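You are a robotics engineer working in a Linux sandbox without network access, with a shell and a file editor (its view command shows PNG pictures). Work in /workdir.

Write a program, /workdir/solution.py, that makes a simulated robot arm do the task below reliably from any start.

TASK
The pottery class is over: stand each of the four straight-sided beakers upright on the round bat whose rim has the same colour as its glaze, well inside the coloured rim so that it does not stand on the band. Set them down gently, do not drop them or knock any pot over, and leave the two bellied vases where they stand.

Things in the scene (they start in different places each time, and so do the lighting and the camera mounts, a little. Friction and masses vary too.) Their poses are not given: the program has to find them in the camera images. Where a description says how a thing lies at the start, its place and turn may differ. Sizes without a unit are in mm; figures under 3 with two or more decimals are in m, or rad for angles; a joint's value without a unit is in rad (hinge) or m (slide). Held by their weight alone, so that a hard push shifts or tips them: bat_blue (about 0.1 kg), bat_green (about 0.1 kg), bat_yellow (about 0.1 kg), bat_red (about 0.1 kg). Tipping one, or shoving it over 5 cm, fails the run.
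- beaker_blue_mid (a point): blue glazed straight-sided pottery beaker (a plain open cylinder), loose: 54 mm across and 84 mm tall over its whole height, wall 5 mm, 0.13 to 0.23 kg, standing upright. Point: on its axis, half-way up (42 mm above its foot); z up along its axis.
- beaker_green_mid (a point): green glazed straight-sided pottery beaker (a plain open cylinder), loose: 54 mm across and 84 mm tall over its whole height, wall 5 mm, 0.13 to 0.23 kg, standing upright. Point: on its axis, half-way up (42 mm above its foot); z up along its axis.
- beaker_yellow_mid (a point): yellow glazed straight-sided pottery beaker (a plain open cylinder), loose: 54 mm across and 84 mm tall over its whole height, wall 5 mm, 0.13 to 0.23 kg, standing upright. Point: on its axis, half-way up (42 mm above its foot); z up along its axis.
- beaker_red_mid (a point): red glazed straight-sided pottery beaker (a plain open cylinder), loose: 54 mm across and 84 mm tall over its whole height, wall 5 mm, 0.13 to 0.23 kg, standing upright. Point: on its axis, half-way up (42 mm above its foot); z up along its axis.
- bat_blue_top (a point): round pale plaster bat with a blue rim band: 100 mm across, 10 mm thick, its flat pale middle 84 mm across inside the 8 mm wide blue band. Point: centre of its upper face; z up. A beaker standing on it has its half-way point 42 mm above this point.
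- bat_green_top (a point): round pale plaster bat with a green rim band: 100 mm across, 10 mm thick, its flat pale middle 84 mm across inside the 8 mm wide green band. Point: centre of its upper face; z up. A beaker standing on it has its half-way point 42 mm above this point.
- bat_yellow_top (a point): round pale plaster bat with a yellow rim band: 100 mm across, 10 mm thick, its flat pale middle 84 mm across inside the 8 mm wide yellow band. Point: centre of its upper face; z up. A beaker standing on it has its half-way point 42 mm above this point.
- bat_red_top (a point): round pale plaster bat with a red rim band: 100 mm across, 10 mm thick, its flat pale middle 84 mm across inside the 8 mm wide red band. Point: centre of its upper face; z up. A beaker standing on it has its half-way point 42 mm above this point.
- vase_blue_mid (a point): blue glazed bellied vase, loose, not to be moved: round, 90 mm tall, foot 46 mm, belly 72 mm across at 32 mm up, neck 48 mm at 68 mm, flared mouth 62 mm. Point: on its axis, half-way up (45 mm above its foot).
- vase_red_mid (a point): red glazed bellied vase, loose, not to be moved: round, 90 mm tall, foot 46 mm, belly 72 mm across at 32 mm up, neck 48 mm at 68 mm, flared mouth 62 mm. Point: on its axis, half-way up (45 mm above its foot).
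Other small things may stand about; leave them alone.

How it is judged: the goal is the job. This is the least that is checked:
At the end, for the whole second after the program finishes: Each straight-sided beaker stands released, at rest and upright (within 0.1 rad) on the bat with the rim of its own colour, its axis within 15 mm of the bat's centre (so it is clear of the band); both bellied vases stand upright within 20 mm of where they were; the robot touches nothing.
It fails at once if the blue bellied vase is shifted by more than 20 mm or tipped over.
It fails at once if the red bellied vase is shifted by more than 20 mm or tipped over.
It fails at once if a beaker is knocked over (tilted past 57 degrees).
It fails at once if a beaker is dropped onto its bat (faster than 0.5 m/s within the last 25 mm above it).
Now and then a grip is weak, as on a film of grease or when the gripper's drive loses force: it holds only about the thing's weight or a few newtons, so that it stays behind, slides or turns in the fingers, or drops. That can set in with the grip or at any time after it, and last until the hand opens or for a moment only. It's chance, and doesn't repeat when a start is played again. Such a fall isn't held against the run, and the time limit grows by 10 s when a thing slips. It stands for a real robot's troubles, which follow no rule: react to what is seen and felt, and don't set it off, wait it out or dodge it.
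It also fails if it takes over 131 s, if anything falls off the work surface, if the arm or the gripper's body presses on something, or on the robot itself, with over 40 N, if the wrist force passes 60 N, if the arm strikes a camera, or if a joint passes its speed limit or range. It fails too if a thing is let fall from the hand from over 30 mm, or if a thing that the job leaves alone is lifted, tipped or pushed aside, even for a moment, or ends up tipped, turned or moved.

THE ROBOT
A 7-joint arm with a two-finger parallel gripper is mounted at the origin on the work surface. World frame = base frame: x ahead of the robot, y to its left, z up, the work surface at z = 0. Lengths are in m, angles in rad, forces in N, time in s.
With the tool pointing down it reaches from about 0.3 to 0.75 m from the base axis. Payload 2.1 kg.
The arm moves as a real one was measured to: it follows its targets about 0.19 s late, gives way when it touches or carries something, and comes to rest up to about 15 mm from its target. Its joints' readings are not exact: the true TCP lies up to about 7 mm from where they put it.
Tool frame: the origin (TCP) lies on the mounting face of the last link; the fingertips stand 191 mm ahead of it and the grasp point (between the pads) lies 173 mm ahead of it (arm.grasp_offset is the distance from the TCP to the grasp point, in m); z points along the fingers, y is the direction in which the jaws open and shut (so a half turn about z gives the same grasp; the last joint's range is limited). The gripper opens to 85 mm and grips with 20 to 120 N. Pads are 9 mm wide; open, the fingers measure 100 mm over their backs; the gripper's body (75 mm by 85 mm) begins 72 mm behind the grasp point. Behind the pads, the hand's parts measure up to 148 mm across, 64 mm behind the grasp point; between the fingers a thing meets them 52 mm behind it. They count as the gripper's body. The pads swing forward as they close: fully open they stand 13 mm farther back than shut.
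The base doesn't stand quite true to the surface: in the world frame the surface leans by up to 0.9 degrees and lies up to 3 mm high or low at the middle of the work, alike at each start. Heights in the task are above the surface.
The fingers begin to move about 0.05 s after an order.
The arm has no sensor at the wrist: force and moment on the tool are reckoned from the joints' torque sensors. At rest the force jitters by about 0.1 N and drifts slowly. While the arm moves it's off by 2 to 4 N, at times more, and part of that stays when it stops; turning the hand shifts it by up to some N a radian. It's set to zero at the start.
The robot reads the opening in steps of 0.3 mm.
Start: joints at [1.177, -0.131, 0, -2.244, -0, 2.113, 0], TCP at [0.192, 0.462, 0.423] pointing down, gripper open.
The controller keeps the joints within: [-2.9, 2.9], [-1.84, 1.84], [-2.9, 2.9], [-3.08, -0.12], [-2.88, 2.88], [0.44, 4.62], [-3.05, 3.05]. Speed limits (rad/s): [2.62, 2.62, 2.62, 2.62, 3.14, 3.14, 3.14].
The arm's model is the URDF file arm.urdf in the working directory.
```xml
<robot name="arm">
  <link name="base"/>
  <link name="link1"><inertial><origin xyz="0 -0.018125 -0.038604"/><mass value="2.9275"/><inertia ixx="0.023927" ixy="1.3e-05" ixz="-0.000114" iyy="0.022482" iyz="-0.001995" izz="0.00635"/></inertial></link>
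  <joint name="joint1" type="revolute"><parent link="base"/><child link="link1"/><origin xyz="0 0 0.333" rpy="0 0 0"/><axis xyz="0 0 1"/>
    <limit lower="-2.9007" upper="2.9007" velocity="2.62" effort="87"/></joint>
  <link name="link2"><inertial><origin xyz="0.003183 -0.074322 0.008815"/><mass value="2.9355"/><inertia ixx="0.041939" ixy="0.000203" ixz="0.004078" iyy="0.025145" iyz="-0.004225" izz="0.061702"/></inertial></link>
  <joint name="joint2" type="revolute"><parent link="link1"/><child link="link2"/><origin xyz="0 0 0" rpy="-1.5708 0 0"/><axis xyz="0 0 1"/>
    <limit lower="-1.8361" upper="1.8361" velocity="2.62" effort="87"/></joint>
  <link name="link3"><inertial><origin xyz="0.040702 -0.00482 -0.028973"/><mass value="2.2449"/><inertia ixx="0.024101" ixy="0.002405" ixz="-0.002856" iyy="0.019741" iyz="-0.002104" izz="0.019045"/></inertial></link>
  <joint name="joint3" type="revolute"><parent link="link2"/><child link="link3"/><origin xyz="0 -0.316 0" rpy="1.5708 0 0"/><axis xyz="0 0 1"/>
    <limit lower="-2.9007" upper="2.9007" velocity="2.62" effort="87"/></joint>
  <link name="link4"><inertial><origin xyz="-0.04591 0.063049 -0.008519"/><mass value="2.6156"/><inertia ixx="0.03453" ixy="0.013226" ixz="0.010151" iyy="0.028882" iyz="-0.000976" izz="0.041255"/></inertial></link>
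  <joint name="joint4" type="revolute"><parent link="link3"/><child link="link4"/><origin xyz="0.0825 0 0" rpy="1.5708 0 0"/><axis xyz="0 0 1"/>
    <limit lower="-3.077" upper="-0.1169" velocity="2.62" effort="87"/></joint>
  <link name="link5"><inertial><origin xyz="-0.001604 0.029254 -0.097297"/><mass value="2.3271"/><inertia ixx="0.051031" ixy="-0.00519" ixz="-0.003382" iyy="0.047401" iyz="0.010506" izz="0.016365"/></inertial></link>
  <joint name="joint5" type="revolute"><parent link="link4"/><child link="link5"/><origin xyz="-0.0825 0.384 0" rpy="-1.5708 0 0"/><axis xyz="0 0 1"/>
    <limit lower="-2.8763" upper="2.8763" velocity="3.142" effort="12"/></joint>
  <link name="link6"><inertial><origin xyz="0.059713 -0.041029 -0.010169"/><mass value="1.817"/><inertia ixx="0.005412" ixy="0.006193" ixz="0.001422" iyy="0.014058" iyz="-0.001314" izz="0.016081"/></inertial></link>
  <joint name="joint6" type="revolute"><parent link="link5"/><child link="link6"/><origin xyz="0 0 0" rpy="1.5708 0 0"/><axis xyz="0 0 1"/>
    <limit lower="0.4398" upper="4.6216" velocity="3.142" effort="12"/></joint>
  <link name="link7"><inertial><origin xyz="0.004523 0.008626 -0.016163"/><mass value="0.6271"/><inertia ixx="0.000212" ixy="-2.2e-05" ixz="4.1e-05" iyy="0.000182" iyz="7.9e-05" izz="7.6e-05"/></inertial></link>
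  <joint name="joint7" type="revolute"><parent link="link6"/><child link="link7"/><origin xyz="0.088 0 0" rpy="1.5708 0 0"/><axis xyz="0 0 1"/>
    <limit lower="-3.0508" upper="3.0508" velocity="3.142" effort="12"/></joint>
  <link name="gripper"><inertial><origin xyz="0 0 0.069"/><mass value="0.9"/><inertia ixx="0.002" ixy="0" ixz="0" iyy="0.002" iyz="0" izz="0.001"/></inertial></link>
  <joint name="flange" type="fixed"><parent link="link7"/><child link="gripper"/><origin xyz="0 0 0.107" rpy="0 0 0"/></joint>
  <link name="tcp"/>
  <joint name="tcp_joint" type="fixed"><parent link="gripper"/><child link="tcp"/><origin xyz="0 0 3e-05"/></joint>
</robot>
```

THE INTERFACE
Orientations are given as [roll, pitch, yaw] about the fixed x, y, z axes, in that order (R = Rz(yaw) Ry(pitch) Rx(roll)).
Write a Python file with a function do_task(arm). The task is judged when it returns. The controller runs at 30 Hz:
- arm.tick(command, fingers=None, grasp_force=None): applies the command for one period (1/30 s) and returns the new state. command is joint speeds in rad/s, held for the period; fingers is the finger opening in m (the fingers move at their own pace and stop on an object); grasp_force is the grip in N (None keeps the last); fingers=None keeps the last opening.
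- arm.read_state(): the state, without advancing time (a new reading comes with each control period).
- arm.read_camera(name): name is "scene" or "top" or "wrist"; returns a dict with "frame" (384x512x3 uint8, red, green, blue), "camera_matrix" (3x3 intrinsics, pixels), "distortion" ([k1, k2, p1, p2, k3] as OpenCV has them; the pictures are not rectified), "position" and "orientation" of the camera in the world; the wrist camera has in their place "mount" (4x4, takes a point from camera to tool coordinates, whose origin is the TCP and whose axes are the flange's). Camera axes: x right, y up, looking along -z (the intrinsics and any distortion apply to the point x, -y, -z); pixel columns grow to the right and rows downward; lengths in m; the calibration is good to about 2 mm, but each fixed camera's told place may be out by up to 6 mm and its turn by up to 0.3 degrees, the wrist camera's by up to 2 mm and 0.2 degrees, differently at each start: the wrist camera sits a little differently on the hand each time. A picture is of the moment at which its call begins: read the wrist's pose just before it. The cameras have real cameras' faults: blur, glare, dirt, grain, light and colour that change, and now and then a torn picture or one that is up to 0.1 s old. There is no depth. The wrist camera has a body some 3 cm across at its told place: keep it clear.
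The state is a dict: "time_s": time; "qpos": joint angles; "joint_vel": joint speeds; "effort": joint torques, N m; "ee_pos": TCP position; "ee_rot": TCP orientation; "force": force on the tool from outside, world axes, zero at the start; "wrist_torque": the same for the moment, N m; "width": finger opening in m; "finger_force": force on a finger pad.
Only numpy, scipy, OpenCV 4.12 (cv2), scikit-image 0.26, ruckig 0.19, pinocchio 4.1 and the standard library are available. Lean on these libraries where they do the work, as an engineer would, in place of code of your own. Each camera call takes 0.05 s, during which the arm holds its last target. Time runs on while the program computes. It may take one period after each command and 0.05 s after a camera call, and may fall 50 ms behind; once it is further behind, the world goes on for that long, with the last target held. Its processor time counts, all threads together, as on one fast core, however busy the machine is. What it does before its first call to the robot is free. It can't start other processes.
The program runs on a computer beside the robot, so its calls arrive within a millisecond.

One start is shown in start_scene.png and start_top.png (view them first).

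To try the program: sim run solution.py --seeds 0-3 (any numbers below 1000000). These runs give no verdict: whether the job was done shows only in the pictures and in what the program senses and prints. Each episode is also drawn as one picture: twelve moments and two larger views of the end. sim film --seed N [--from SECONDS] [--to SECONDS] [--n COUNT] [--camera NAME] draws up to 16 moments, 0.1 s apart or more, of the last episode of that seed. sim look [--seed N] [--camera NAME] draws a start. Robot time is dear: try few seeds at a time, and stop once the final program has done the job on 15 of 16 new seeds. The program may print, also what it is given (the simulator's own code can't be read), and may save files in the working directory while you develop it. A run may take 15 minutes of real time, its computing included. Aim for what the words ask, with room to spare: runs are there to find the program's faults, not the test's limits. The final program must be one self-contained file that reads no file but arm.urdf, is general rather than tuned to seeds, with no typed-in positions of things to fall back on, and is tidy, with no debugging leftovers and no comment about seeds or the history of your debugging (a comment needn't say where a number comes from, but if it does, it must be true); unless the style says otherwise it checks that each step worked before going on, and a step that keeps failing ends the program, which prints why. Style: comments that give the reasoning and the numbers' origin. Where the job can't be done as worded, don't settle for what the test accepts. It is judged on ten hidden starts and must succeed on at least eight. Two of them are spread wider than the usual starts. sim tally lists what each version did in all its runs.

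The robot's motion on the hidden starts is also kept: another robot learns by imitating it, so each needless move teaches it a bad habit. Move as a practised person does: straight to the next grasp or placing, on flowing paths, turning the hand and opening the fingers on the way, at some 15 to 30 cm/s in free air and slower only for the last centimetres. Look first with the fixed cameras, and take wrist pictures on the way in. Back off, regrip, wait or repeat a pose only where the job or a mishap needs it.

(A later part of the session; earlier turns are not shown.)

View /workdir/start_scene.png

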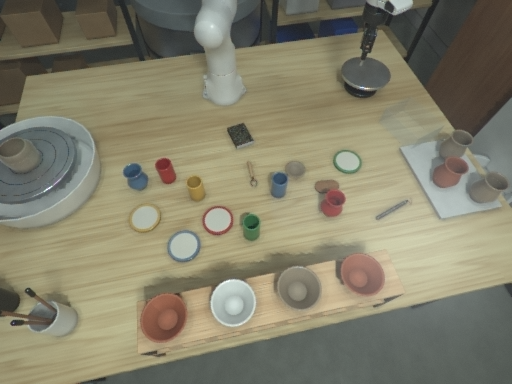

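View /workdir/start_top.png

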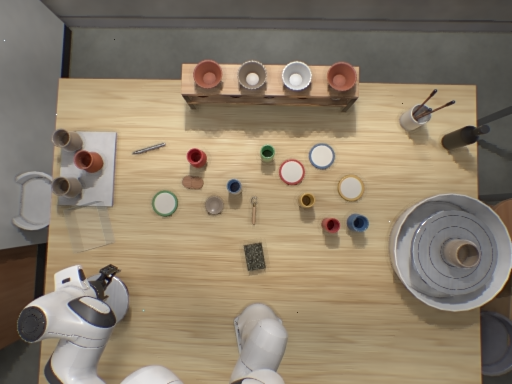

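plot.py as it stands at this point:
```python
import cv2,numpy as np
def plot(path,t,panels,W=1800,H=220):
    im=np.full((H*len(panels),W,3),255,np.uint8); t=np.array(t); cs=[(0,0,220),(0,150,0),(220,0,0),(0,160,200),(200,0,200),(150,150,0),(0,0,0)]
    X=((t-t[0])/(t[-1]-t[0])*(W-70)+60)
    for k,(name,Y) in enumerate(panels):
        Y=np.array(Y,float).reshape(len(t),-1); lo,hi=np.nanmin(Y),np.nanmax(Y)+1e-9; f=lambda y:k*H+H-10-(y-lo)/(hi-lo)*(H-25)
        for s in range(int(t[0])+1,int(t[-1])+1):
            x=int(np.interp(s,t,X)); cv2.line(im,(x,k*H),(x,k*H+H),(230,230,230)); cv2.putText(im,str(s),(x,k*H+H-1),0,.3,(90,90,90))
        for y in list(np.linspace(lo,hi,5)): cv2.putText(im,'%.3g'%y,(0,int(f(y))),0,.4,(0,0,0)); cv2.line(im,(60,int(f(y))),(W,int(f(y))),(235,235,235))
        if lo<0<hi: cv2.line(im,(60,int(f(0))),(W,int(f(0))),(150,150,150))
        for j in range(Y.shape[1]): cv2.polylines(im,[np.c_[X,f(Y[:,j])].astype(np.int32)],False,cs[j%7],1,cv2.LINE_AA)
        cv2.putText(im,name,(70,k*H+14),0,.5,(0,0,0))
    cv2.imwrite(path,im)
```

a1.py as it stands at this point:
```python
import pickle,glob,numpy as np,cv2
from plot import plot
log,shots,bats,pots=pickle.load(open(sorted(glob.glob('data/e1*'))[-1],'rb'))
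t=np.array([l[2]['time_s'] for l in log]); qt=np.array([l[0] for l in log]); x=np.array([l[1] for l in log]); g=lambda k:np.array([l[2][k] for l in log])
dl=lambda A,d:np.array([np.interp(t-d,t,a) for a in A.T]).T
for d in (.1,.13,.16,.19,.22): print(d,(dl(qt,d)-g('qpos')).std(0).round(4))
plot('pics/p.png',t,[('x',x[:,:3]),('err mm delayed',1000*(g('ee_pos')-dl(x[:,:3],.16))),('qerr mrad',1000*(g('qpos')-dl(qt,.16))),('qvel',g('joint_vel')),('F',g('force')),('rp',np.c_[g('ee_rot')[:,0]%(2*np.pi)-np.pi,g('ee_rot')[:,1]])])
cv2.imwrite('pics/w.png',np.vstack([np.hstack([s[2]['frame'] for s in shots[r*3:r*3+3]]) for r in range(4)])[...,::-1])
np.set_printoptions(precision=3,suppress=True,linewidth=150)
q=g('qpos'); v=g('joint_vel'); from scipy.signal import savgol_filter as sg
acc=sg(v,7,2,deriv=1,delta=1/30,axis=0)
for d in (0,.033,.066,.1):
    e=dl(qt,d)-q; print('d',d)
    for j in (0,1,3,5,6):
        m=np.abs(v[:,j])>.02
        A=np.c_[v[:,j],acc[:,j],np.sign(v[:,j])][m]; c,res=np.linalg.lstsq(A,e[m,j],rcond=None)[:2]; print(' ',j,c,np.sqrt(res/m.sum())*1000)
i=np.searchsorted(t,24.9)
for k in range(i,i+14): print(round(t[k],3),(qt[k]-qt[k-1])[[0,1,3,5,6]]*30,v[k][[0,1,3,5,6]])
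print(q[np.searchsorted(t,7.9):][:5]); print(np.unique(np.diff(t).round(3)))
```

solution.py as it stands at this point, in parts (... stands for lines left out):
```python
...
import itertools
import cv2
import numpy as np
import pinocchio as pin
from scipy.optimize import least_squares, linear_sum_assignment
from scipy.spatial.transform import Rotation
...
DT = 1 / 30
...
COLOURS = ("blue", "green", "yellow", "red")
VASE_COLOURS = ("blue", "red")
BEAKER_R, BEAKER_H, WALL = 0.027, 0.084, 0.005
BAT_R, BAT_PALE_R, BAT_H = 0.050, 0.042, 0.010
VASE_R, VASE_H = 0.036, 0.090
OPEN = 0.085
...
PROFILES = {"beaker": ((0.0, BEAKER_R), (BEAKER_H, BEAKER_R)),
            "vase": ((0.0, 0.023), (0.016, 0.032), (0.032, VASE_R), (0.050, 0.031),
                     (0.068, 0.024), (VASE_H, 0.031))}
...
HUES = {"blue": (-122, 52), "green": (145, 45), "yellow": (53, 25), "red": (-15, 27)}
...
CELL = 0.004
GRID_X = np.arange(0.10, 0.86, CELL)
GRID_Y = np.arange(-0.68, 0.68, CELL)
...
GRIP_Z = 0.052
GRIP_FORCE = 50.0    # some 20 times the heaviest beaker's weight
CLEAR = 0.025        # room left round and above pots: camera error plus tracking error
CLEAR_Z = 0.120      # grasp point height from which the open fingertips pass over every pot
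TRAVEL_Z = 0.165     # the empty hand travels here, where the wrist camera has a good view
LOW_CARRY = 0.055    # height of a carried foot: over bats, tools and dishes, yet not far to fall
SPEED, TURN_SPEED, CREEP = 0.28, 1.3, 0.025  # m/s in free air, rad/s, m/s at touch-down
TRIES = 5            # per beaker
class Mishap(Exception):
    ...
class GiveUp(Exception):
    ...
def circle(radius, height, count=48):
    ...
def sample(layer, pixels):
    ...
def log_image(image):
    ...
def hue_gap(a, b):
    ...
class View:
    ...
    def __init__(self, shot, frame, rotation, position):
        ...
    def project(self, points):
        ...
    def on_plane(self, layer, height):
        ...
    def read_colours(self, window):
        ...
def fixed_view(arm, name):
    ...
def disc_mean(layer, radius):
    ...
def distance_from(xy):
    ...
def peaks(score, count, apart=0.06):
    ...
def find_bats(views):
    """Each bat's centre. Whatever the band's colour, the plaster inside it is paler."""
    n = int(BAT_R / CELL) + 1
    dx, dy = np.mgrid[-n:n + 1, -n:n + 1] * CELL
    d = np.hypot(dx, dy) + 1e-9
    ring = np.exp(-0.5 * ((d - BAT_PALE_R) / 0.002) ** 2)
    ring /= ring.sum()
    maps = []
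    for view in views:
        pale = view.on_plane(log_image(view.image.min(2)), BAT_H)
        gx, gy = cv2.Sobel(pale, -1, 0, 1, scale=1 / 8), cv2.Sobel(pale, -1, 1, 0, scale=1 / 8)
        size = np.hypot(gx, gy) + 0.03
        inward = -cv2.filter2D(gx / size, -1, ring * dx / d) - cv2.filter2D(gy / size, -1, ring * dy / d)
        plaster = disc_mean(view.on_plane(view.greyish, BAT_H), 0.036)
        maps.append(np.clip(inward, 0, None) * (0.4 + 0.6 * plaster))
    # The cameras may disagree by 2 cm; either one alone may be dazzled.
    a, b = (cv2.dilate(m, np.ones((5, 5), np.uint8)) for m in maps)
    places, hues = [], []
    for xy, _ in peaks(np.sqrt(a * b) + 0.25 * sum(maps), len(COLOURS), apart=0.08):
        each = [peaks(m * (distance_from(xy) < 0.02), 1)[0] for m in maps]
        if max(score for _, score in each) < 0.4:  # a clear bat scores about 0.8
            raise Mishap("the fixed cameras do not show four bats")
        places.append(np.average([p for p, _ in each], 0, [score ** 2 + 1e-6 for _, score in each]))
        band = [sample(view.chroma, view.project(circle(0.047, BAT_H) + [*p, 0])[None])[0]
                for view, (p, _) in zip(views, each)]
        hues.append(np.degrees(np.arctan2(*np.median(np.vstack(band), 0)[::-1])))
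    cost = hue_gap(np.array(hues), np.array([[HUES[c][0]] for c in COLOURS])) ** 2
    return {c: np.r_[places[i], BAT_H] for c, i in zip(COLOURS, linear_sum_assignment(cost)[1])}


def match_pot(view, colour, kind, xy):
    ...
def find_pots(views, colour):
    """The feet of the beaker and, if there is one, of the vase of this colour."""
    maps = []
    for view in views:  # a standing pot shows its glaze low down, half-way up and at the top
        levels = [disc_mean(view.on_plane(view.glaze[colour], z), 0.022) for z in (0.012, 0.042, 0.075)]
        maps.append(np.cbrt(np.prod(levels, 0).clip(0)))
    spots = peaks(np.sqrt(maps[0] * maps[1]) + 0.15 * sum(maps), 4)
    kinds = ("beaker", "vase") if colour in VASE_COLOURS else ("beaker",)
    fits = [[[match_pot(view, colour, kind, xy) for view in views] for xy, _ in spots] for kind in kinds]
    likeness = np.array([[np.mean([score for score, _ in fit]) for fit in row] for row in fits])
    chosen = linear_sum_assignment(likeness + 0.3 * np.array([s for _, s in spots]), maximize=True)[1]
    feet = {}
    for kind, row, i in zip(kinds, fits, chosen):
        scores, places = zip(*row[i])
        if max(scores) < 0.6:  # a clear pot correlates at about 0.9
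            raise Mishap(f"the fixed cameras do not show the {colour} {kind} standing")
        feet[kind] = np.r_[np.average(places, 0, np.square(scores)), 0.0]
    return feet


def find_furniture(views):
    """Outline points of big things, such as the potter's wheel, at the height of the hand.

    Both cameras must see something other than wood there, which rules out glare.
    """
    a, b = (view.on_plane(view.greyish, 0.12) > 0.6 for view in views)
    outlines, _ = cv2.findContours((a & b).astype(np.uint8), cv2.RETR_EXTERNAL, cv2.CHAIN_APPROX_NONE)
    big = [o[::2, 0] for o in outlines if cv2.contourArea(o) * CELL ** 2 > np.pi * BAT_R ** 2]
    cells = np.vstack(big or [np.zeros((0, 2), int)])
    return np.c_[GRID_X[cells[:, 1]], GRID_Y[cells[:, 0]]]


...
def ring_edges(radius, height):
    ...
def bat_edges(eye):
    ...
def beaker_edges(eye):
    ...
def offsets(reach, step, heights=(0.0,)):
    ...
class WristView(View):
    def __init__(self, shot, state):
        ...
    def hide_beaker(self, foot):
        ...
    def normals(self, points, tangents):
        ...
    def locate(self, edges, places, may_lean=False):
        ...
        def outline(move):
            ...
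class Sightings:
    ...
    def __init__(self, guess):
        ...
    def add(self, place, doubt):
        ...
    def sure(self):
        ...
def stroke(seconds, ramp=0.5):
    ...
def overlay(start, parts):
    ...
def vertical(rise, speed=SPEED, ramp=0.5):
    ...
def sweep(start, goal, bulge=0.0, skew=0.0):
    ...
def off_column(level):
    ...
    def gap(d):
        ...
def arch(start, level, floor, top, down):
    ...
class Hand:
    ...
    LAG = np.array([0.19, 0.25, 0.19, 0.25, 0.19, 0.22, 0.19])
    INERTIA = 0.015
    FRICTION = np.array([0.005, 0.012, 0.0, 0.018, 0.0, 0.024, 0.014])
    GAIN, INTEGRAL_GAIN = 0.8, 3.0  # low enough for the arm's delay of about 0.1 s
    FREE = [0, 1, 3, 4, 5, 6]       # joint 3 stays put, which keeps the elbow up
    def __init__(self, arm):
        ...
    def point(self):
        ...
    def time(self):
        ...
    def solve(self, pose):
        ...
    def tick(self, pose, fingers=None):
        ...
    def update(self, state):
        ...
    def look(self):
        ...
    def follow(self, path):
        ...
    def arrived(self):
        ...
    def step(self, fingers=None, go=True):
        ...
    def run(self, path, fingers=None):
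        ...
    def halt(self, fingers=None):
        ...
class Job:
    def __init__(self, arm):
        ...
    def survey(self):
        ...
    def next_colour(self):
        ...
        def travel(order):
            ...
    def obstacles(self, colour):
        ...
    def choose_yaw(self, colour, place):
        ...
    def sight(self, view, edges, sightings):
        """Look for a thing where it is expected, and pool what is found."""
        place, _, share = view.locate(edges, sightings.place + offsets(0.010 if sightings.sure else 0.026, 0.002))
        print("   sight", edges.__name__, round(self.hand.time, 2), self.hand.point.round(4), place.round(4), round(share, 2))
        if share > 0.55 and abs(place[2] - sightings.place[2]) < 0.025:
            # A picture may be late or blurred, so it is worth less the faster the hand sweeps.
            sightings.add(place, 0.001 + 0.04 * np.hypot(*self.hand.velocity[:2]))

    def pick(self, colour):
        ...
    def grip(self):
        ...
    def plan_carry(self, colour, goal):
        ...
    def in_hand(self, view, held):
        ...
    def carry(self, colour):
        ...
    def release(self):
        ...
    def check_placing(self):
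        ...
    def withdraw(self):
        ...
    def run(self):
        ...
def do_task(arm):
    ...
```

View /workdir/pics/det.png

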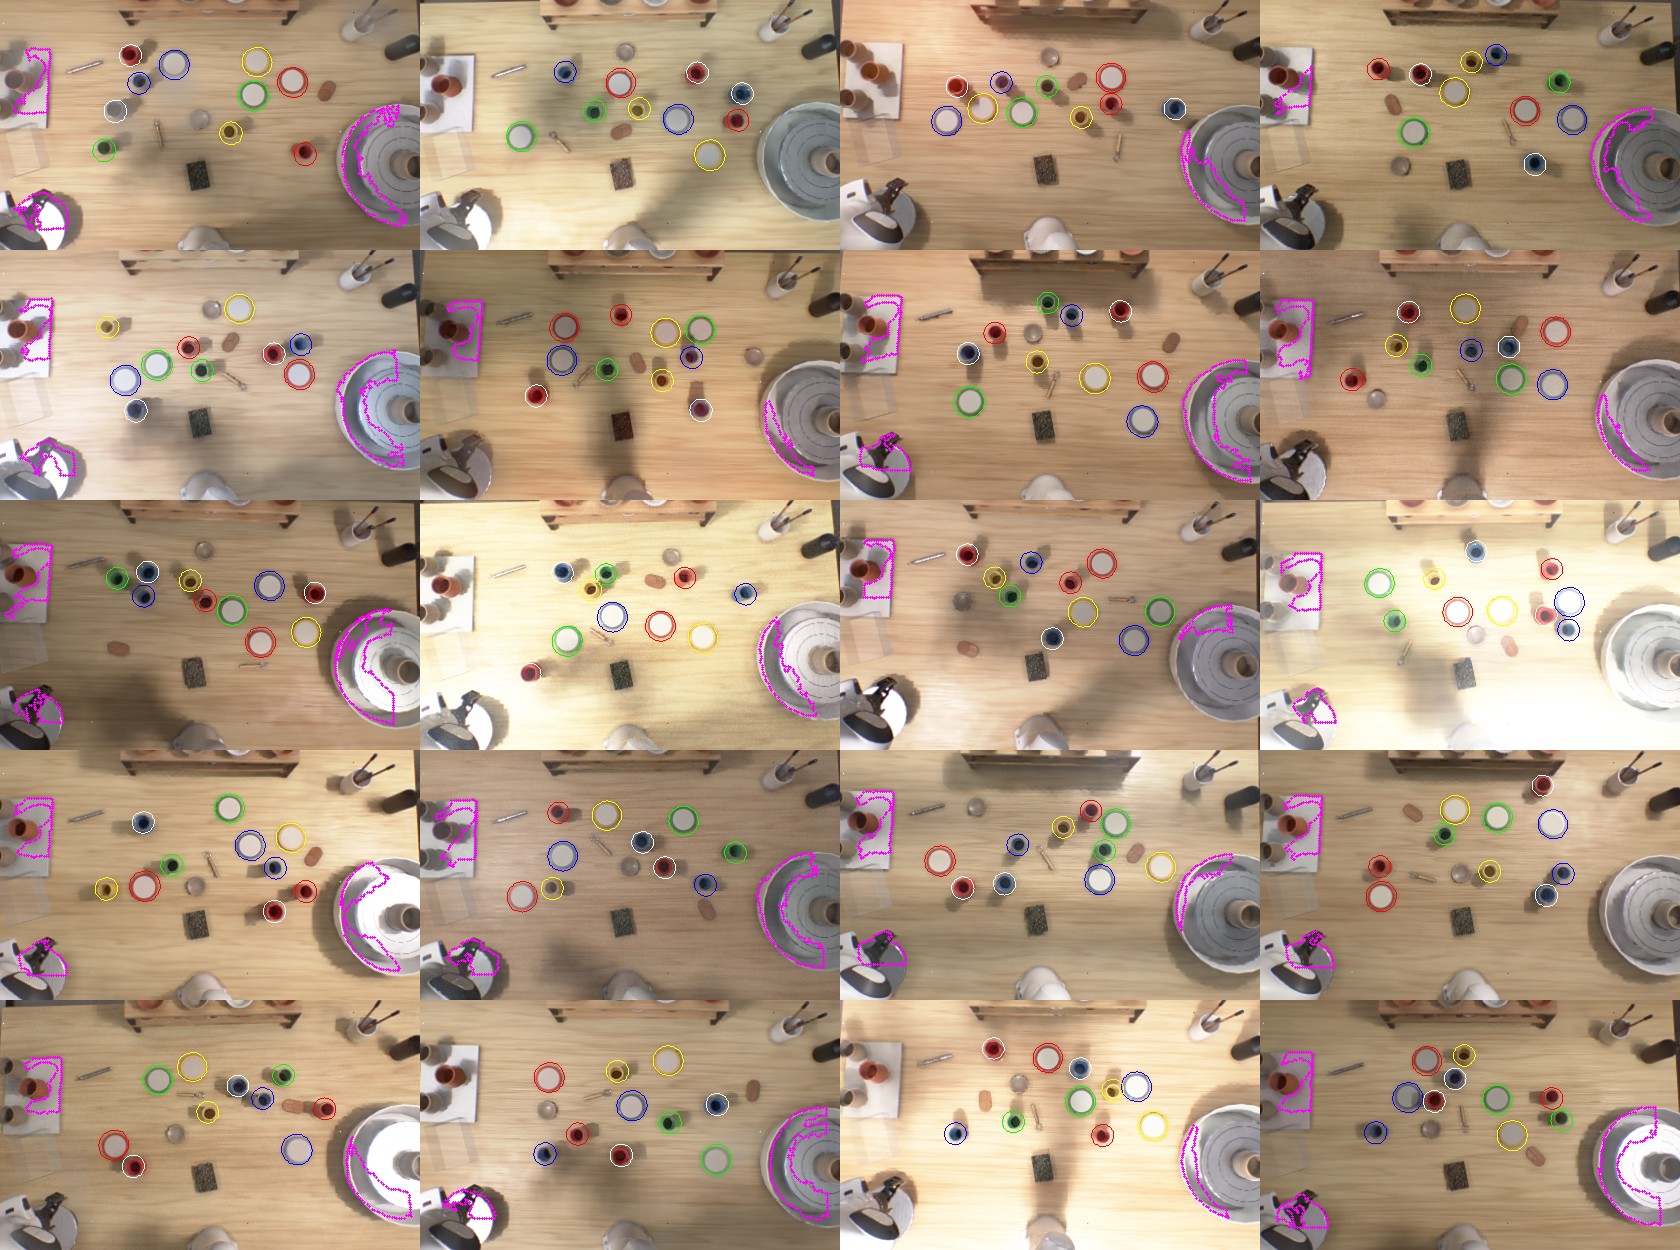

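```bash
cd /workdir; python3 - <<'E'
s=open('solution.py').read()
s=s.replace('''    a, b = (view.on_plane(view.greyish, 0.12) > 0.6 for view in views)
    outlines, _ = cv2.findContours((a & b).astype(np.uint8), cv2.RETR_EXTERNAL, cv2.CHAIN_APPROX_NONE)
''','''    grey = []
    for view in views:
        r, _, b = cv2.split(view.on_plane(log_image(cv2.blur(view.image, (3, 3))), 0.12))
        grey.append(b - r - np.median((b - r)[distance_from((0, 0)) < 0.7]))
    solid = (np.minimum(*grey) > 0.07) & (sum(grey) > 0.3)
    solid = cv2.morphologyEx(solid.astype(np.uint8), cv2.MORPH_OPEN, np.ones((3, 3), np.uint8))
    outlines, _ = cv2.findContours(solid, cv2.RETR_EXTERNAL, cv2.CHAIN_APPROX_NONE)
''').replace("> np.pi * BAT_R ** 2]","> 2 * np.pi * BAT_R ** 2]").replace("share > 0.55 and abs","share > 0.7 and abs")
open('solution.py','w').write(s)
E
python3 off.py >/dev/null
cat > mk.sh <<'E'
(cat solution.py; sed -n '1p;3,$p' dev.py) > d.py
E
sh mk.sh; sim run d.py --seeds 0
```

View /workdir/pics/det.png

```text
seed 0: ran (27.83 s, 0.2 s of it while the program computed)
  peaks (forces smoothed over 0.04 s; joint_speed as a share of its limit): {'wrist_N': 12.04, 'joint_speed': 0.45}
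  printed:
       sight beaker_edges 1.37 [0.2904 0.4    0.165 ] [ 0.3702  0.3507 -0.0017] 0.92
       sight beaker_edges 1.65 [0.3419 0.3692 0.1689] [ 0.3676  0.3504 -0.0005] 0.93
       sight beaker_edges 1.93 [0.371  0.3518 0.131 ] [ 0.3663  0.3487 -0.003 ] 0.93
       sight beaker_edges 2.22 [0.3675 0.3529 0.0877] [0.3653 0.351  0.0026] 0.94
       held 3.63 [0.0016 0.0015 0.2289] 0.014 0.81
       held 4.15 [0.0015 0.0014 0.2282] 0.014 0.76
       held 4.67 [0.0017 0.0007 0.2272] 0.012 0.79
       held 5.18 [0.0016 0.0008 0.227 ] 0.007 0.77
       held 5.7 [0.0017 0.001  0.2275] 0.011 0.81
       sight bat_edges 5.7 [ 0.5217 -0.115   0.1121] [ 0.564  -0.1993  0.0074] 0.67
       held 5.98 [ 2.100e-03 -1.000e-04  2.274e-01] 0.011 0.8
       sight bat_edges 5.98 [ 0.5375 -0.1787  0.0954] [ 0.5586 -0.1938  0.0195] 0.97
       held 6.27 [0.0009 0.0015 0.2279] 0.02 0.79
       sight bat_edges 6.27 [ 0.5541 -0.187   0.0812] [ 0.5585 -0.1938  0.0197] 0.95
       touch 7.55 -0.003 0.0017 [1.4 2.  2.1 2.9 3.7 4.3]
    green: 2.3 mm [ 0.0016  0.0017 -0.0063] 0.875968992248062 0.9242424242424242
       sight beaker_edges 9.17 [ 0.4128 -0.3112  0.1705] [ 0.3433 -0.3612  0.0049] 0.74
       sight beaker_edges 9.45 [ 0.3578 -0.3449  0.1546] [ 0.3459 -0.3599  0.0075] 0.87
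       sight beaker_edges 9.73 [ 0.3438 -0.357   0.1312] [ 0.3464 -0.3589  0.0069] 0.88
       sight beaker_edges 10.02 [ 0.3438 -0.3569  0.089 ] [ 0.3468 -0.3595  0.0077] 0.77
       held 11.47 [1.00e-04 1.00e-03 2.26e-01] 0.037 0.79
       held 11.98 [-0.      0.0008  0.2253] 0.007 0.84
       held 12.27 [1.000e-04 8.000e-04 2.256e-01] 0.011 0.81
       sight bat_edges 12.27 [ 0.526  -0.3404  0.112 ] [ 0.615  -0.3449  0.0143] 0.88
       held 12.55 [ 4.000e-04 -1.000e-04  2.253e-01] 0.009 0.75
       sight bat_edges 12.55 [ 0.5767 -0.3367  0.0909] [ 0.6129 -0.3456  0.019 ] 0.92
       touch 13.63 0.0018 0.0045 [27.5  0.6  0.7  1.3  4.9  4.6]
    red: 6.8 mm [ 0.0063 -0.0025 -0.0065] 0.8604651162790697 0.96875
       sight beaker_edges 15.45 [ 0.4717 -0.1598  0.1581] [ 0.4172 -0.0974  0.0019] 0.83
       sight beaker_edges 15.73 [ 0.4383 -0.1147  0.1562] [ 0.4185 -0.0978  0.0061] 0.88
       sight beaker_edges 16.02 [ 0.4172 -0.0993  0.1254] [ 0.4189 -0.0971  0.0077] 0.82
       sight beaker_edges 16.3 [ 0.4177 -0.097   0.0865] [ 0.4192 -0.0959  0.0076] 0.83
       held 17.68 [0.001  0.0012 0.2304] 0.035 0.79
       held 18.2 [0.0011 0.0017 0.231 ] 0.016 0.74
       held 18.72 [0.0008 0.0011 0.2297] 0.012 0.81
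       sight bat_edges 18.72 [ 0.625  -0.1434  0.1097] [ 0.6907 -0.208   0.0242] 1.0
       held 19.0 [0.0006 0.0013 0.2297] 0.014 0.8
       sight bat_edges 19.0 [ 0.6633 -0.1941  0.1018] [ 0.6905 -0.209   0.0211] 0.98
       touch 20.35 -0.0031 0.0031 [1.5 2.3 2.  2.4 3.4 3.5]
    yellow: 3.5 mm [ 0.0028  0.002  -0.0045] 0.9147286821705426 0.9696969696969697
       sight beaker_edges 22.6 [0.6171 0.1494 0.1697] [ 0.6032  0.2261 -0.0044] 0.93
       sight beaker_edges 22.88 [0.5976 0.2059 0.1551] [ 6.042e-01  2.252e-01 -3.000e-04] 0.92
       sight beaker_edges 23.17 [0.6035 0.2221 0.1236] [0.6039 0.2255 0.0019] 0.91
       sight beaker_edges 23.45 [0.6033 0.2246 0.0862] [0.6038 0.2261 0.0028] 0.89
       held 24.87 [0.0003 0.0019 0.2278] 0.031 0.77
       held 25.15 [1.000e-04 1.500e-03 2.262e-01] 0.025 0.84
       sight bat_edges 25.15 [0.6255 0.18   0.1108] [0.682  0.1116 0.0213] 0.9
       held 25.43 [1.000e-04 1.800e-03 2.283e-01] 0.022 0.82
       sight bat_edges 25.43 [0.6552 0.1348 0.0904] [0.6805 0.111  0.0211] 0.95
       held 25.72 [0.0006 0.0019 0.228 ] 0.024 0.81
       sight bat_edges 25.72 [0.6773 0.113  0.0989] [0.6816 0.1086 0.0173] 0.97
    Stopped: the hand has run into something.
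    log data/r_16380925.pkl
seed 0 drawn, picture: /workdir/pics/film_22_0.png
1 run
```

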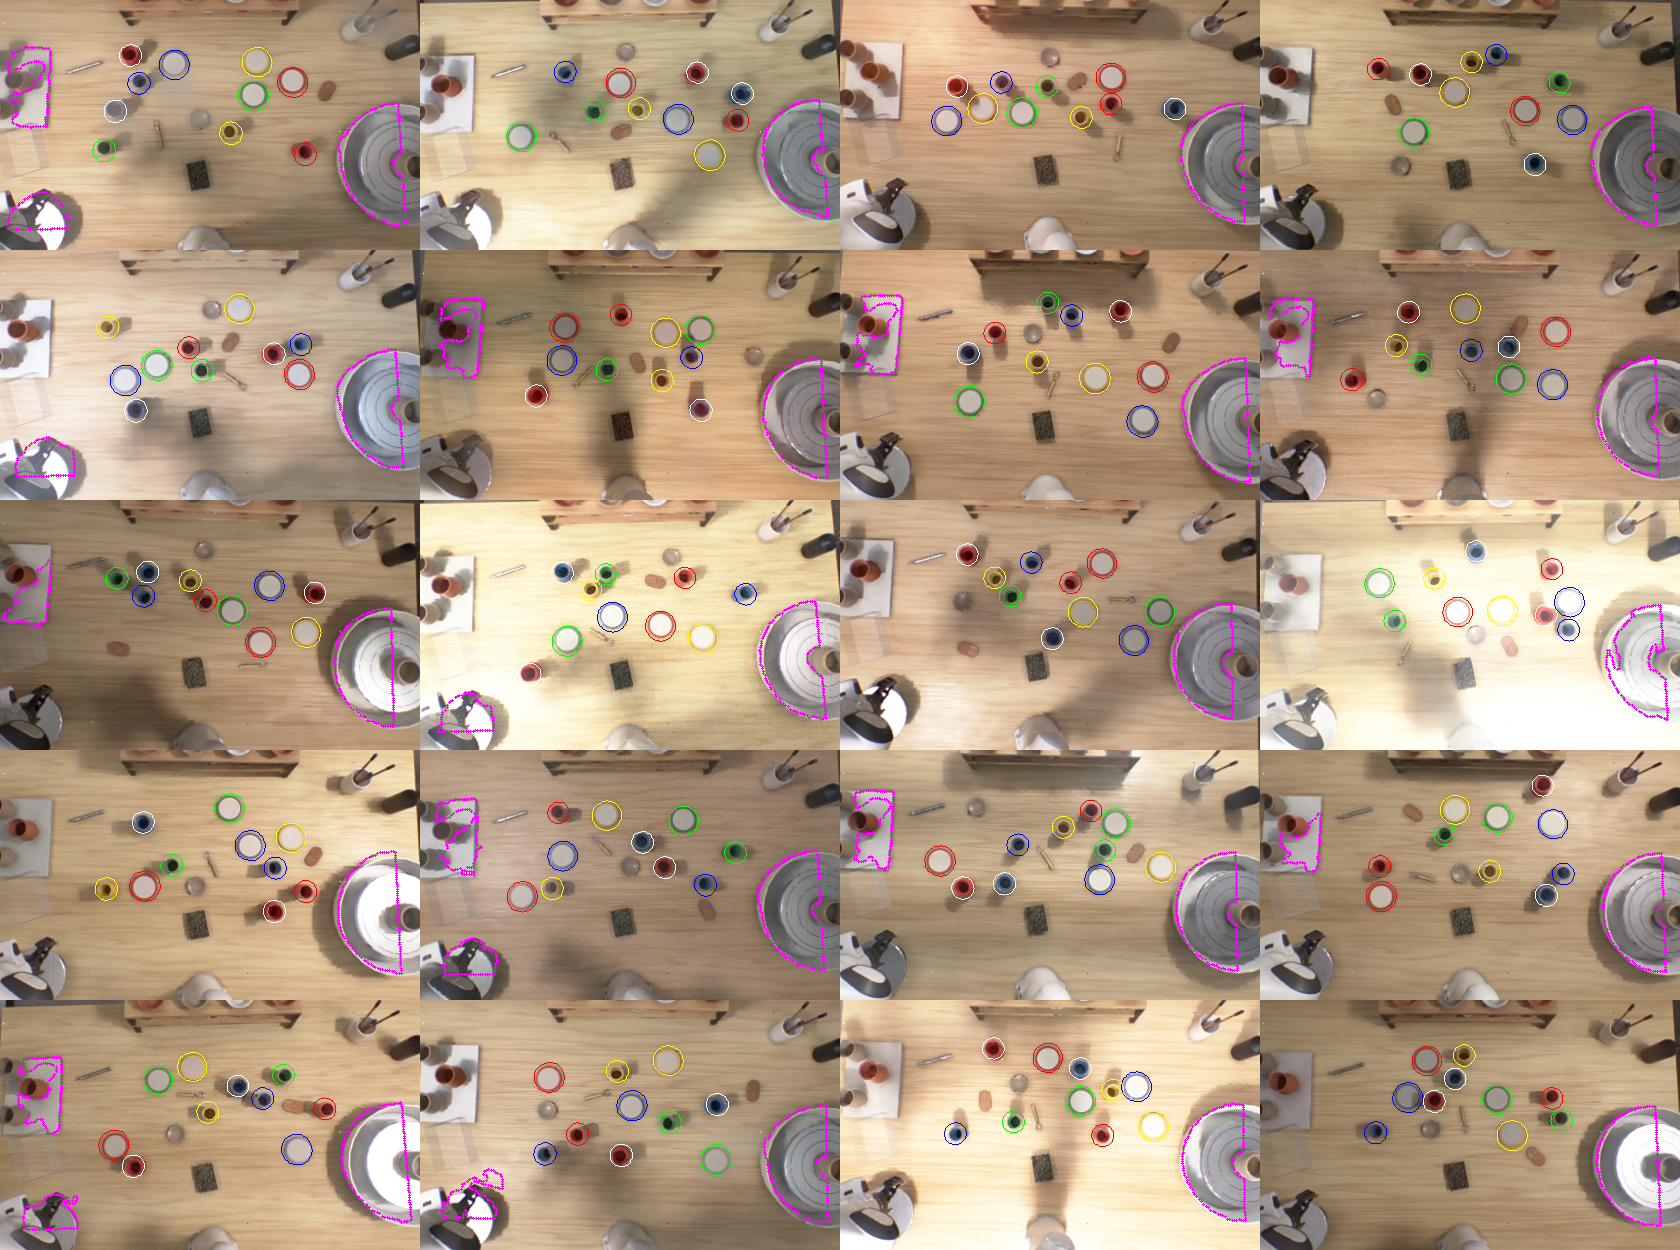

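```bash
cd /workdir; cat > a3.py <<'E'
import pickle,glob,sys,os,numpy as np,cv2,pinocchio as pin
from plot import plot
f=sys.argv[1]; log,shots=pickle.load(open(f,'rb'))
t0,t1=(float(sys.argv[2]),float(sys.argv[3])) if len(sys.argv)>2 else (0,999)
log=[l for l in log if t0<=l[2]['time_s']<=t1]
M=pin.buildModelFromUrdf('arm.urdf'); D=M.createData(); F=M.getFrameId('tcp')
def gp(q): pin.framesForwardKinematics(M,D,q); T=D.oMf[F]; return T.translation+T.rotation[:,2]*.173
g=lambda k:np.array([l[2][k] for l in log]); t=g('time_s')
P=np.array([gp(q) for q in g('qpos')]); E=np.array([gp(l[4]) for l in log]); R=np.array([l[3] for l in log])
V=np.gradient(P,t,axis=0)
plot('pics/p.png',t,[('z ref, z',np.c_[R[:,2],P[:,2]]),('speed xy,z',np.c_[np.hypot(V[:,0],V[:,1]),V[:,2]]),('err mm',1000*(P-E)),('cmd',[l[0] for l in log]),('F',g('force')),('width, ff/1000',np.c_[g('width'),g('finger_force')/1000])])
w=[s for s in shots if s[0]=='wrist' and t0<=s[1]['time_s']<=t1][:20]
ims=[cv2.putText(s[2]['frame'].copy(),'%.2f'%s[1]['time_s'],(5,20),0,.7,(255,0,255),2) for s in w]
ims+=[ims[0]*0]*(-len(ims)%4)
cv2.imwrite('pics/w.png',np.vstack([np.hstack(ims[r:r+4]) for r in range(0,len(ims),4)])[...,::-1])
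E
python3 a3.py data/r_16380925.pkl
```

View /workdir/pics/p.png

View /workdir/pics/w.png

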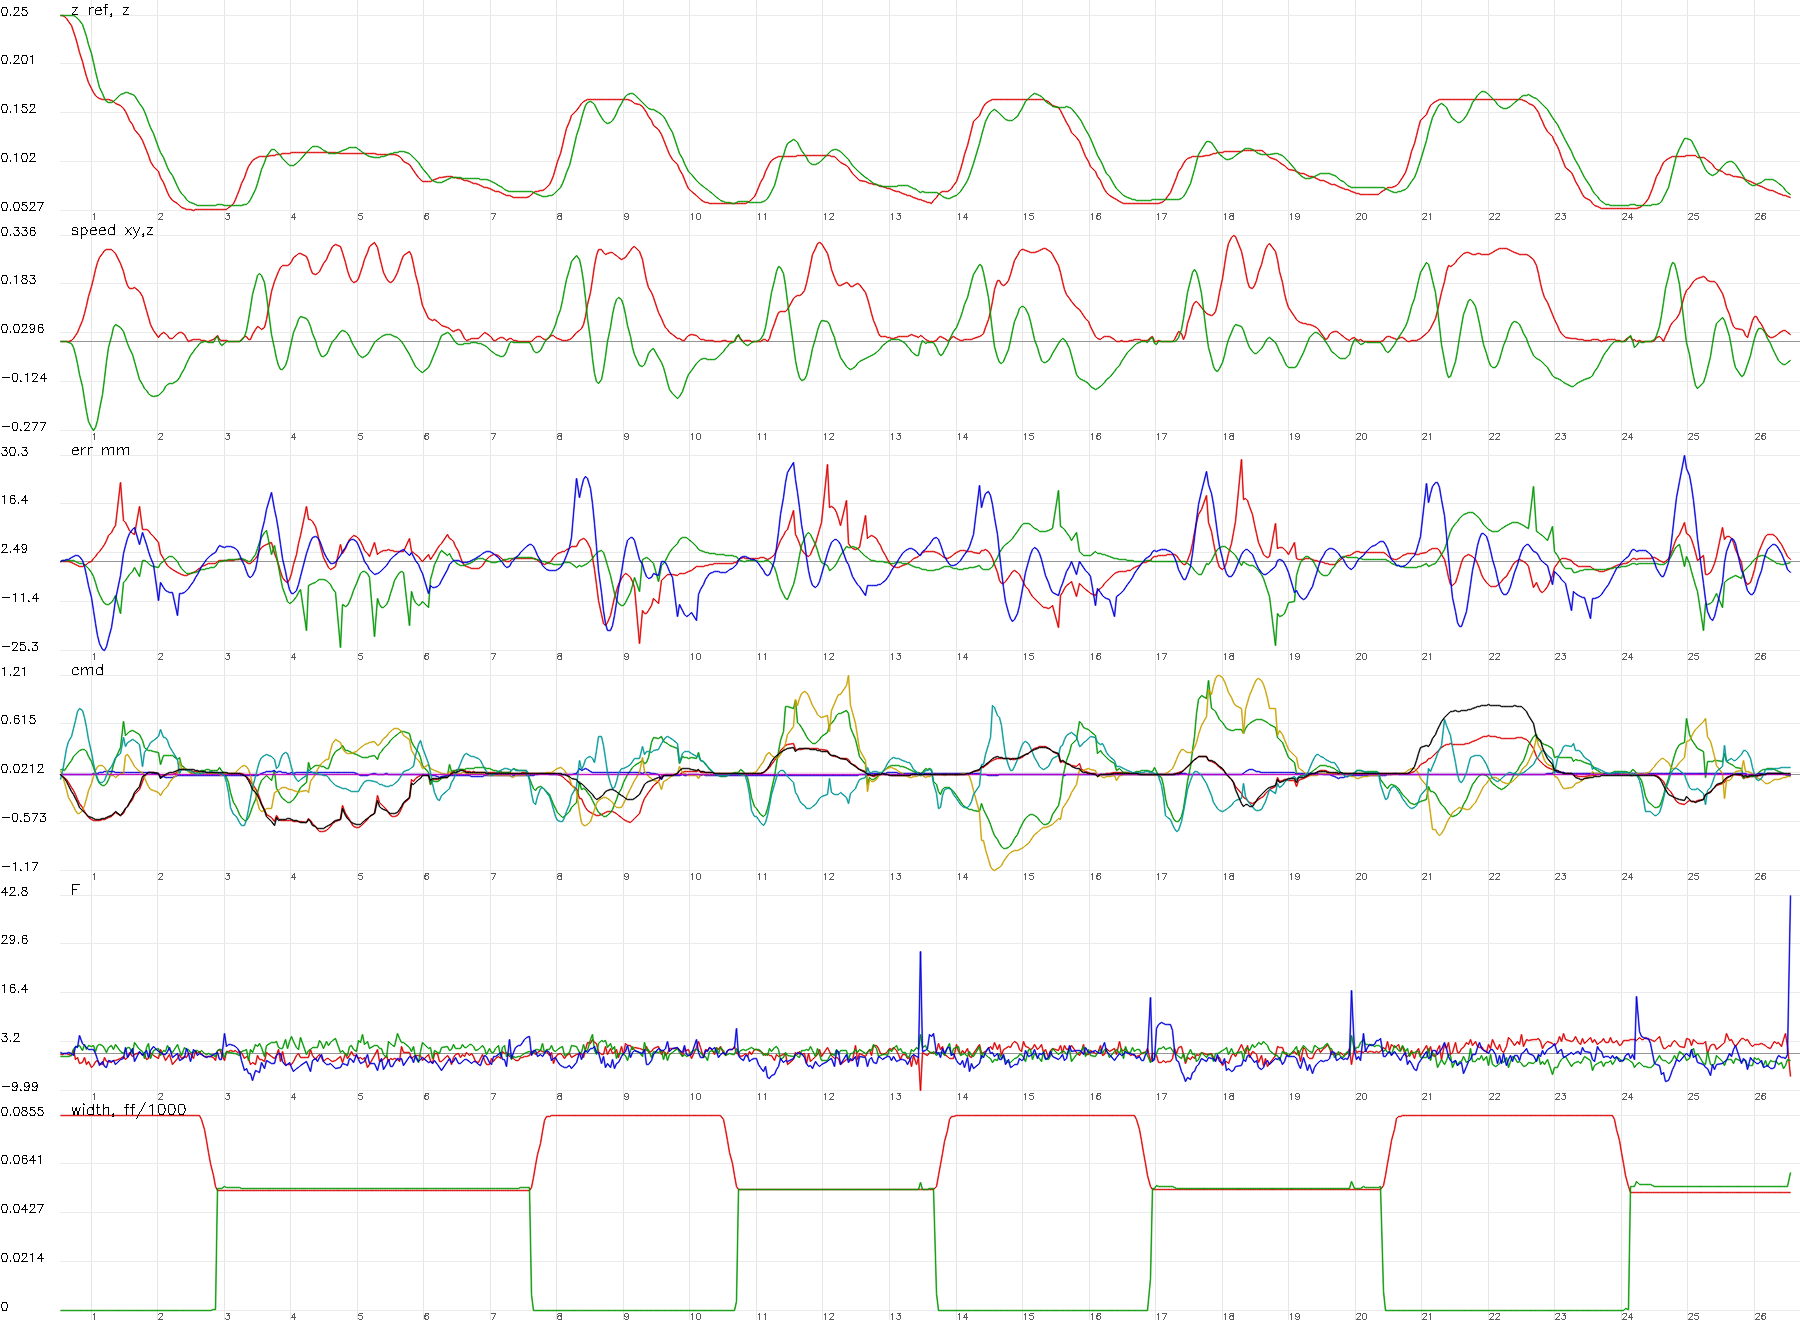

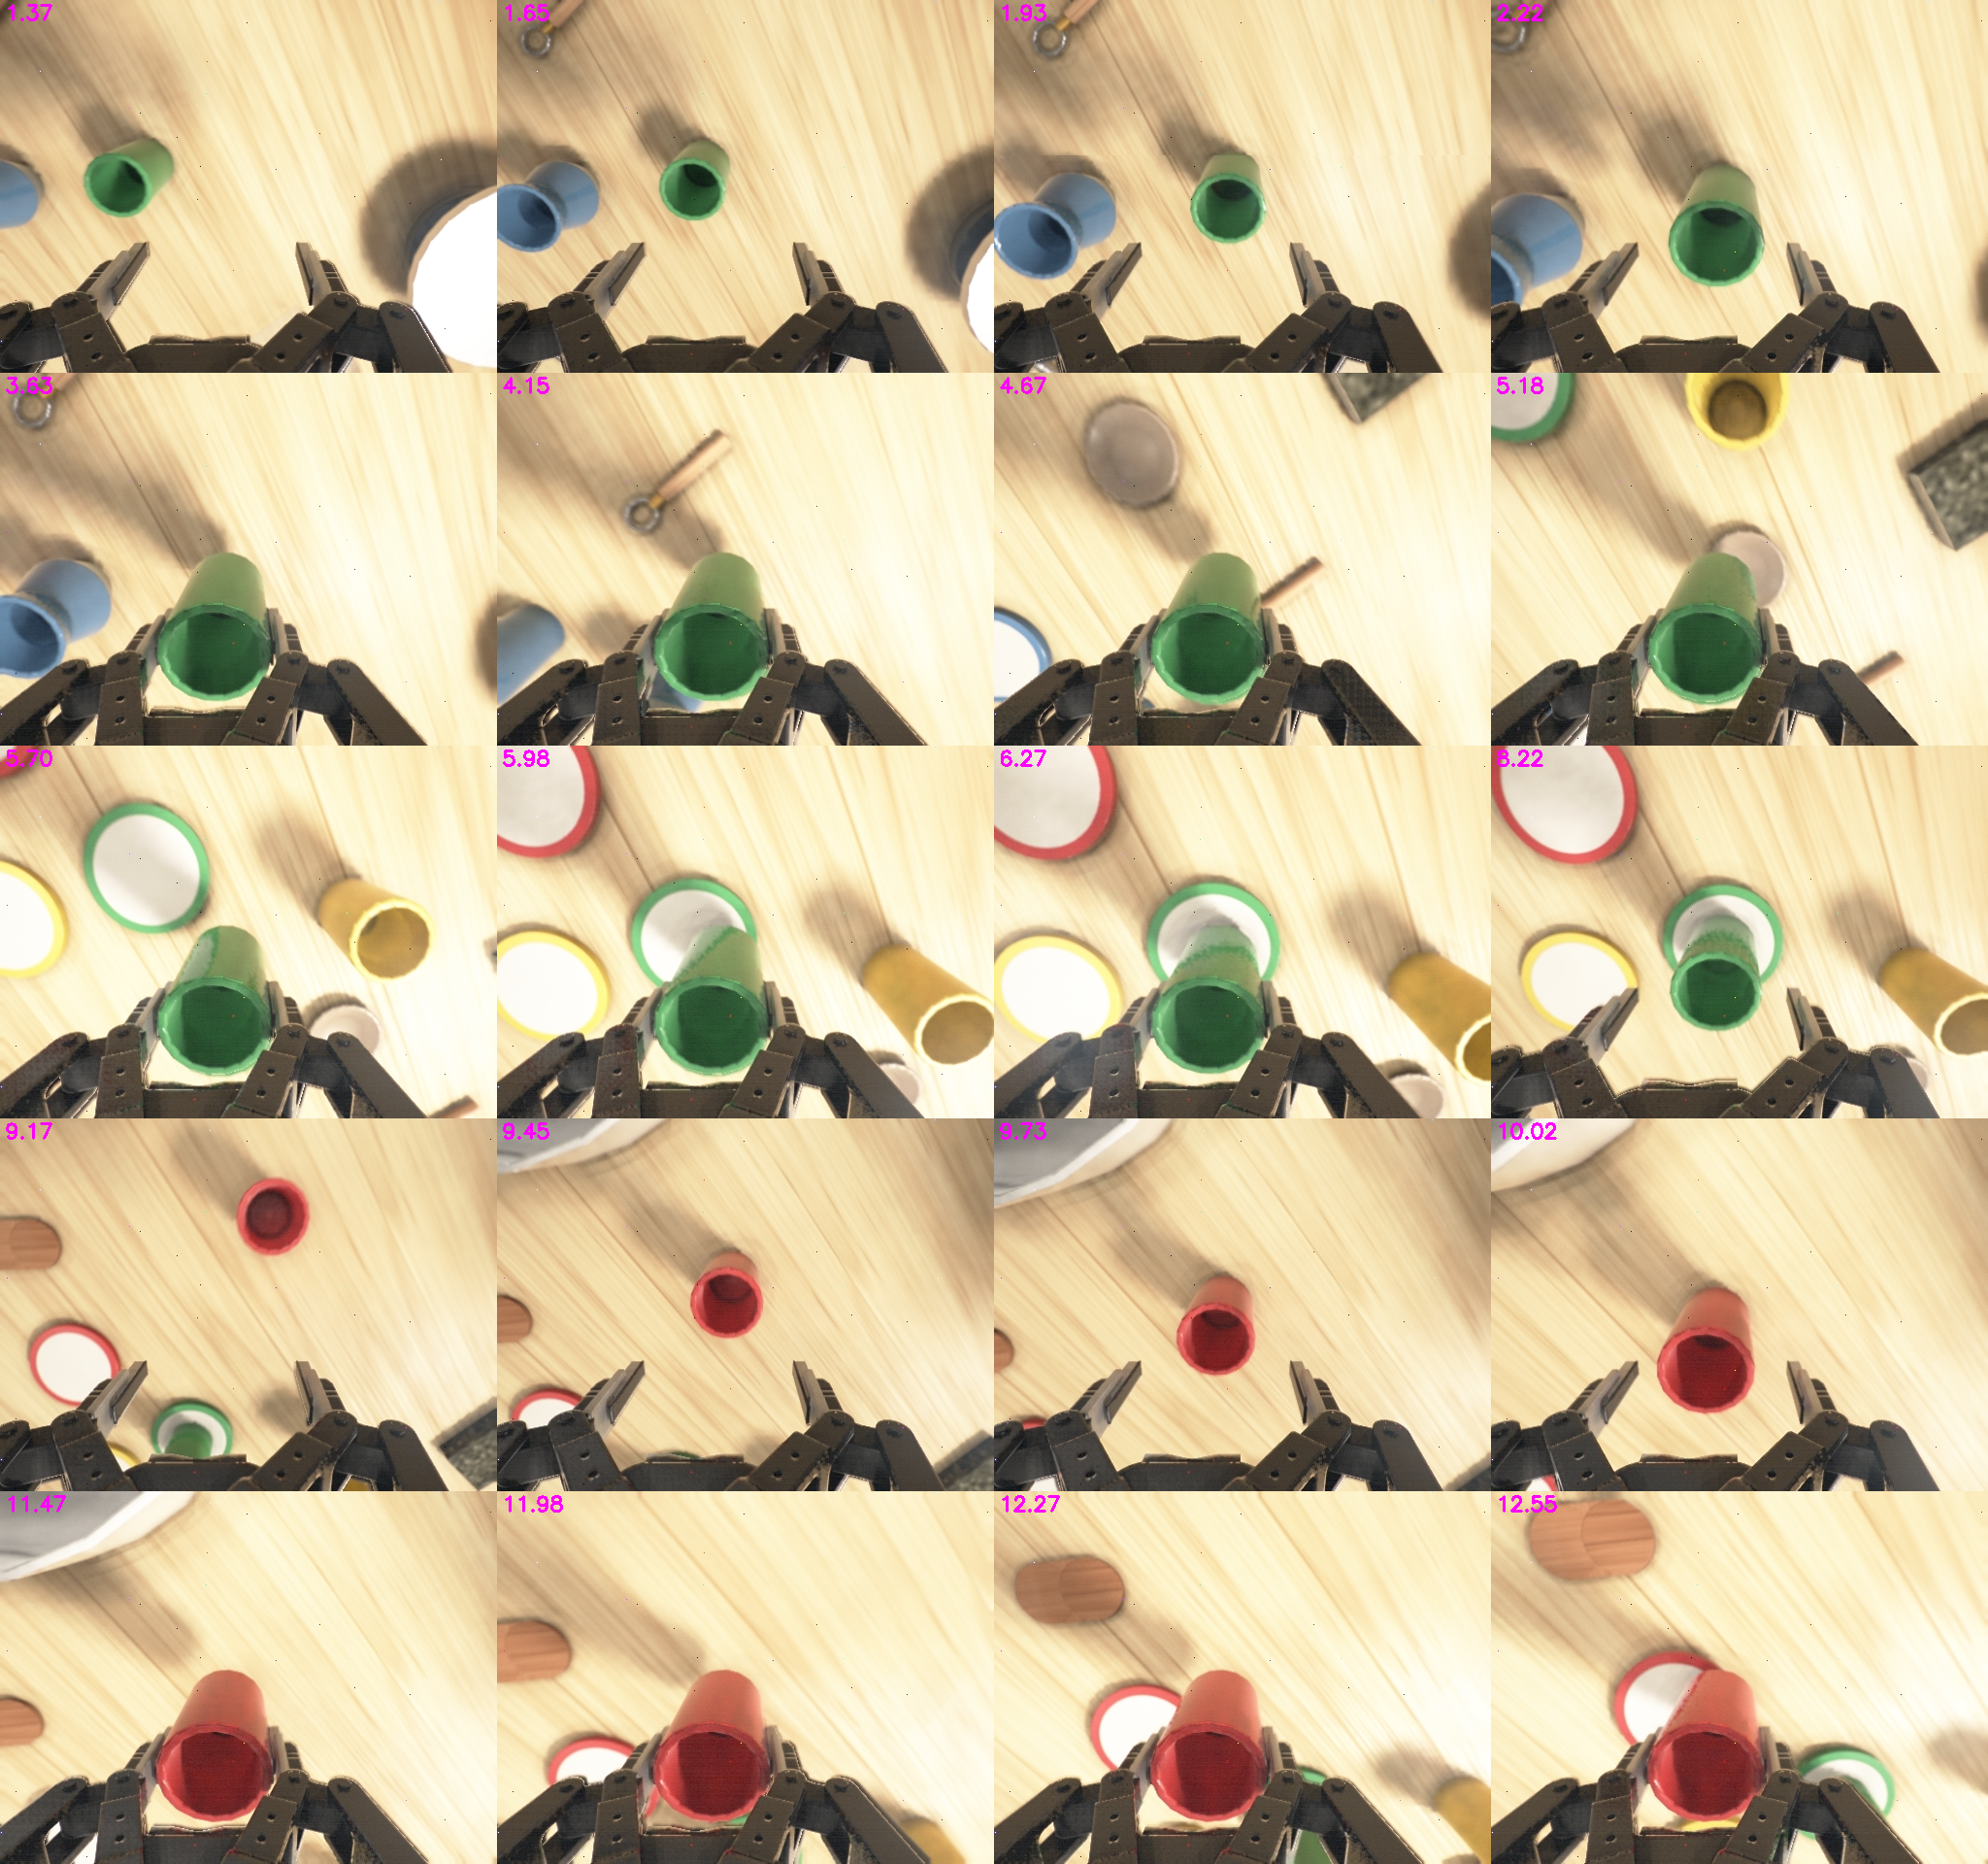

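```bash
cd /workdir; cat > ident.py <<'E'
import pickle,glob,numpy as np,pinocchio as pin,sys
from scipy.optimize import least_squares
np.set_printoptions(precision=3,suppress=True,linewidth=170)
M=pin.buildModelFromUrdf('arm.urdf'); D=M.createData(); F=M.getFrameId('tcp')
h=1/120
def prep(t,qt,q,wd):
    T=np.arange(t[0],t[-1],h); tt=np.c_[t-1/30,t].ravel(); tt[::2]+=1e-6
    QT=np.stack([np.r_[qt[:1],qt[:-1]],qt],1).reshape(-1,7)
    I=lambda x,A:np.array([np.interp(T,x,a) for a in A.T]).T
    Q=I(t,q); J=np.array([pin.computeFrameJacobian(M,D,a,F,pin.LOCAL_WORLD_ALIGNED).copy() for a in Q]); Ma=np.array([pin.crba(M,D,a).copy() for a in Q])
    G=np.array([pin.computeGeneralizedGravity(M,D,a).copy() for a in Q])
    return dict(QT=I(tt,QT),Q=Q,J=J,M=Ma,G=G,held=np.interp(T,t,(wd<.06)*1.))
def cut(d,a,b): return {k:v[int(a/h):int(b/h)] for k,v in d.items()}
log=pickle.load(open(glob.glob('data/e1*')[0],'rb'))[0]; g=lambda k:np.array([l[2][k] for l in log])
S=[prep(g('time_s'),np.array([l[0] for l in log]),g('qpos'),g('width'))]
for f in sys.argv[1:]:
    log=pickle.load(open(f,'rb'))[0]; S.append(prep(g('time_s'),np.array([l[5] for l in log]),g('qpos'),g('width')))
names='Kq7 Dq7 f7 arm7 Kx Kr Dx Dr tau'
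p0=np.r_[40,30,50,25,35,25,10, 4,6,5,5,3,2,1, .87,.8,.5,.78,.5,.6,.22, [.2]*4,[.08]*3, 400,10,37,1.5,.03]
def sim(P,d):
    B=len(P); Kq,Dq,f,ar=P[:,:7],P[:,7:14],P[:,14:21],P[:,21:28]; Kx,Kr,Dx,Dr,tau=P[:,28:].T[:,:,None,None]
    q=np.tile(d['Q'][0],(B,1)); v=q*0; u=q.copy(); out=[]; E=np.eye(7)
    for i in range(len(d['Q'])):
        J=d['J'][i]; A=J[:3].T@J[:3]; R=J[3:].T@J[3:]
        K=Kq[:,:,None]*E+Kx*A+Kr*R; Dm=Dq[:,:,None]*E+Dx*A+Dr*R; Mm=d['M'][i]+ar[:,:,None]*E
        u+=(d['QT'][i]-u)*(1-np.exp(-h/tau[:,0]))
        rhs=Mm@v[...,None]+h*(K@(u-q)[...,None]-(J[2]*1.7*d['held'][i])[:,None]); w=v
        for _ in range(2): w=np.linalg.solve(Mm+h*Dm+h*(f/np.sqrt(w*w+1e-6))[:,:,None]*E,rhs)[...,0]
        out.append(q-d['Q'][i]); v=w; q=q+h*v
    return np.array(out)[::4].transpose(1,0,2).reshape(B,-1)*1000
def res(X): return np.hstack([sim(p0*np.exp(X),d) for d in S]+[X*10])
if __name__=='__main__':
    def jac(x): r=res(np.vstack([x,x+.01*np.eye(len(x))])); return ((r[1:]-r[0])/.01).T
    r=least_squares(lambda x:res(x[None])[0],p0*0,jac,max_nfev=14,loss='soft_l1',f_scale=2); p=p0*np.exp(r.x)
    print(p[:28].reshape(4,7),p[28:]); np.save('plant.npy',p)
    for d in S: print(sim(p0[None],d).reshape(-1,7).std(0),sim(p[None],d).reshape(-1,7).std(0))
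E
time OMP_NUM_THREADS=1 python3 ident.py data/r_16380925.pkl
```

```text
[[37.738  6.985 64.818 28.445 40.955 27.702  8.141]
 [ 6.239  1.81   5.131  6.696  3.009  2.469  1.085]
 [ 0.775  1.164  0.73   0.884  0.979  0.832  0.277]
 [ 0.183  0.055  0.177  0.292  0.08   0.111  0.068]] [417.265  10.772  42.96    1.691   0.054]
[ 9.323 13.077  1.29  16.573  0.373  7.207 12.544] [1.386 4.194 0.702 3.029 0.29  1.177 1.264]
[11.862 19.136  2.876 20.799  0.191 12.414 15.934] [1.937 6.303 0.954 4.682 0.194 3.025 1.369]

real	0m14.211s
user	0m14.098s
sys	0m0.099s
```

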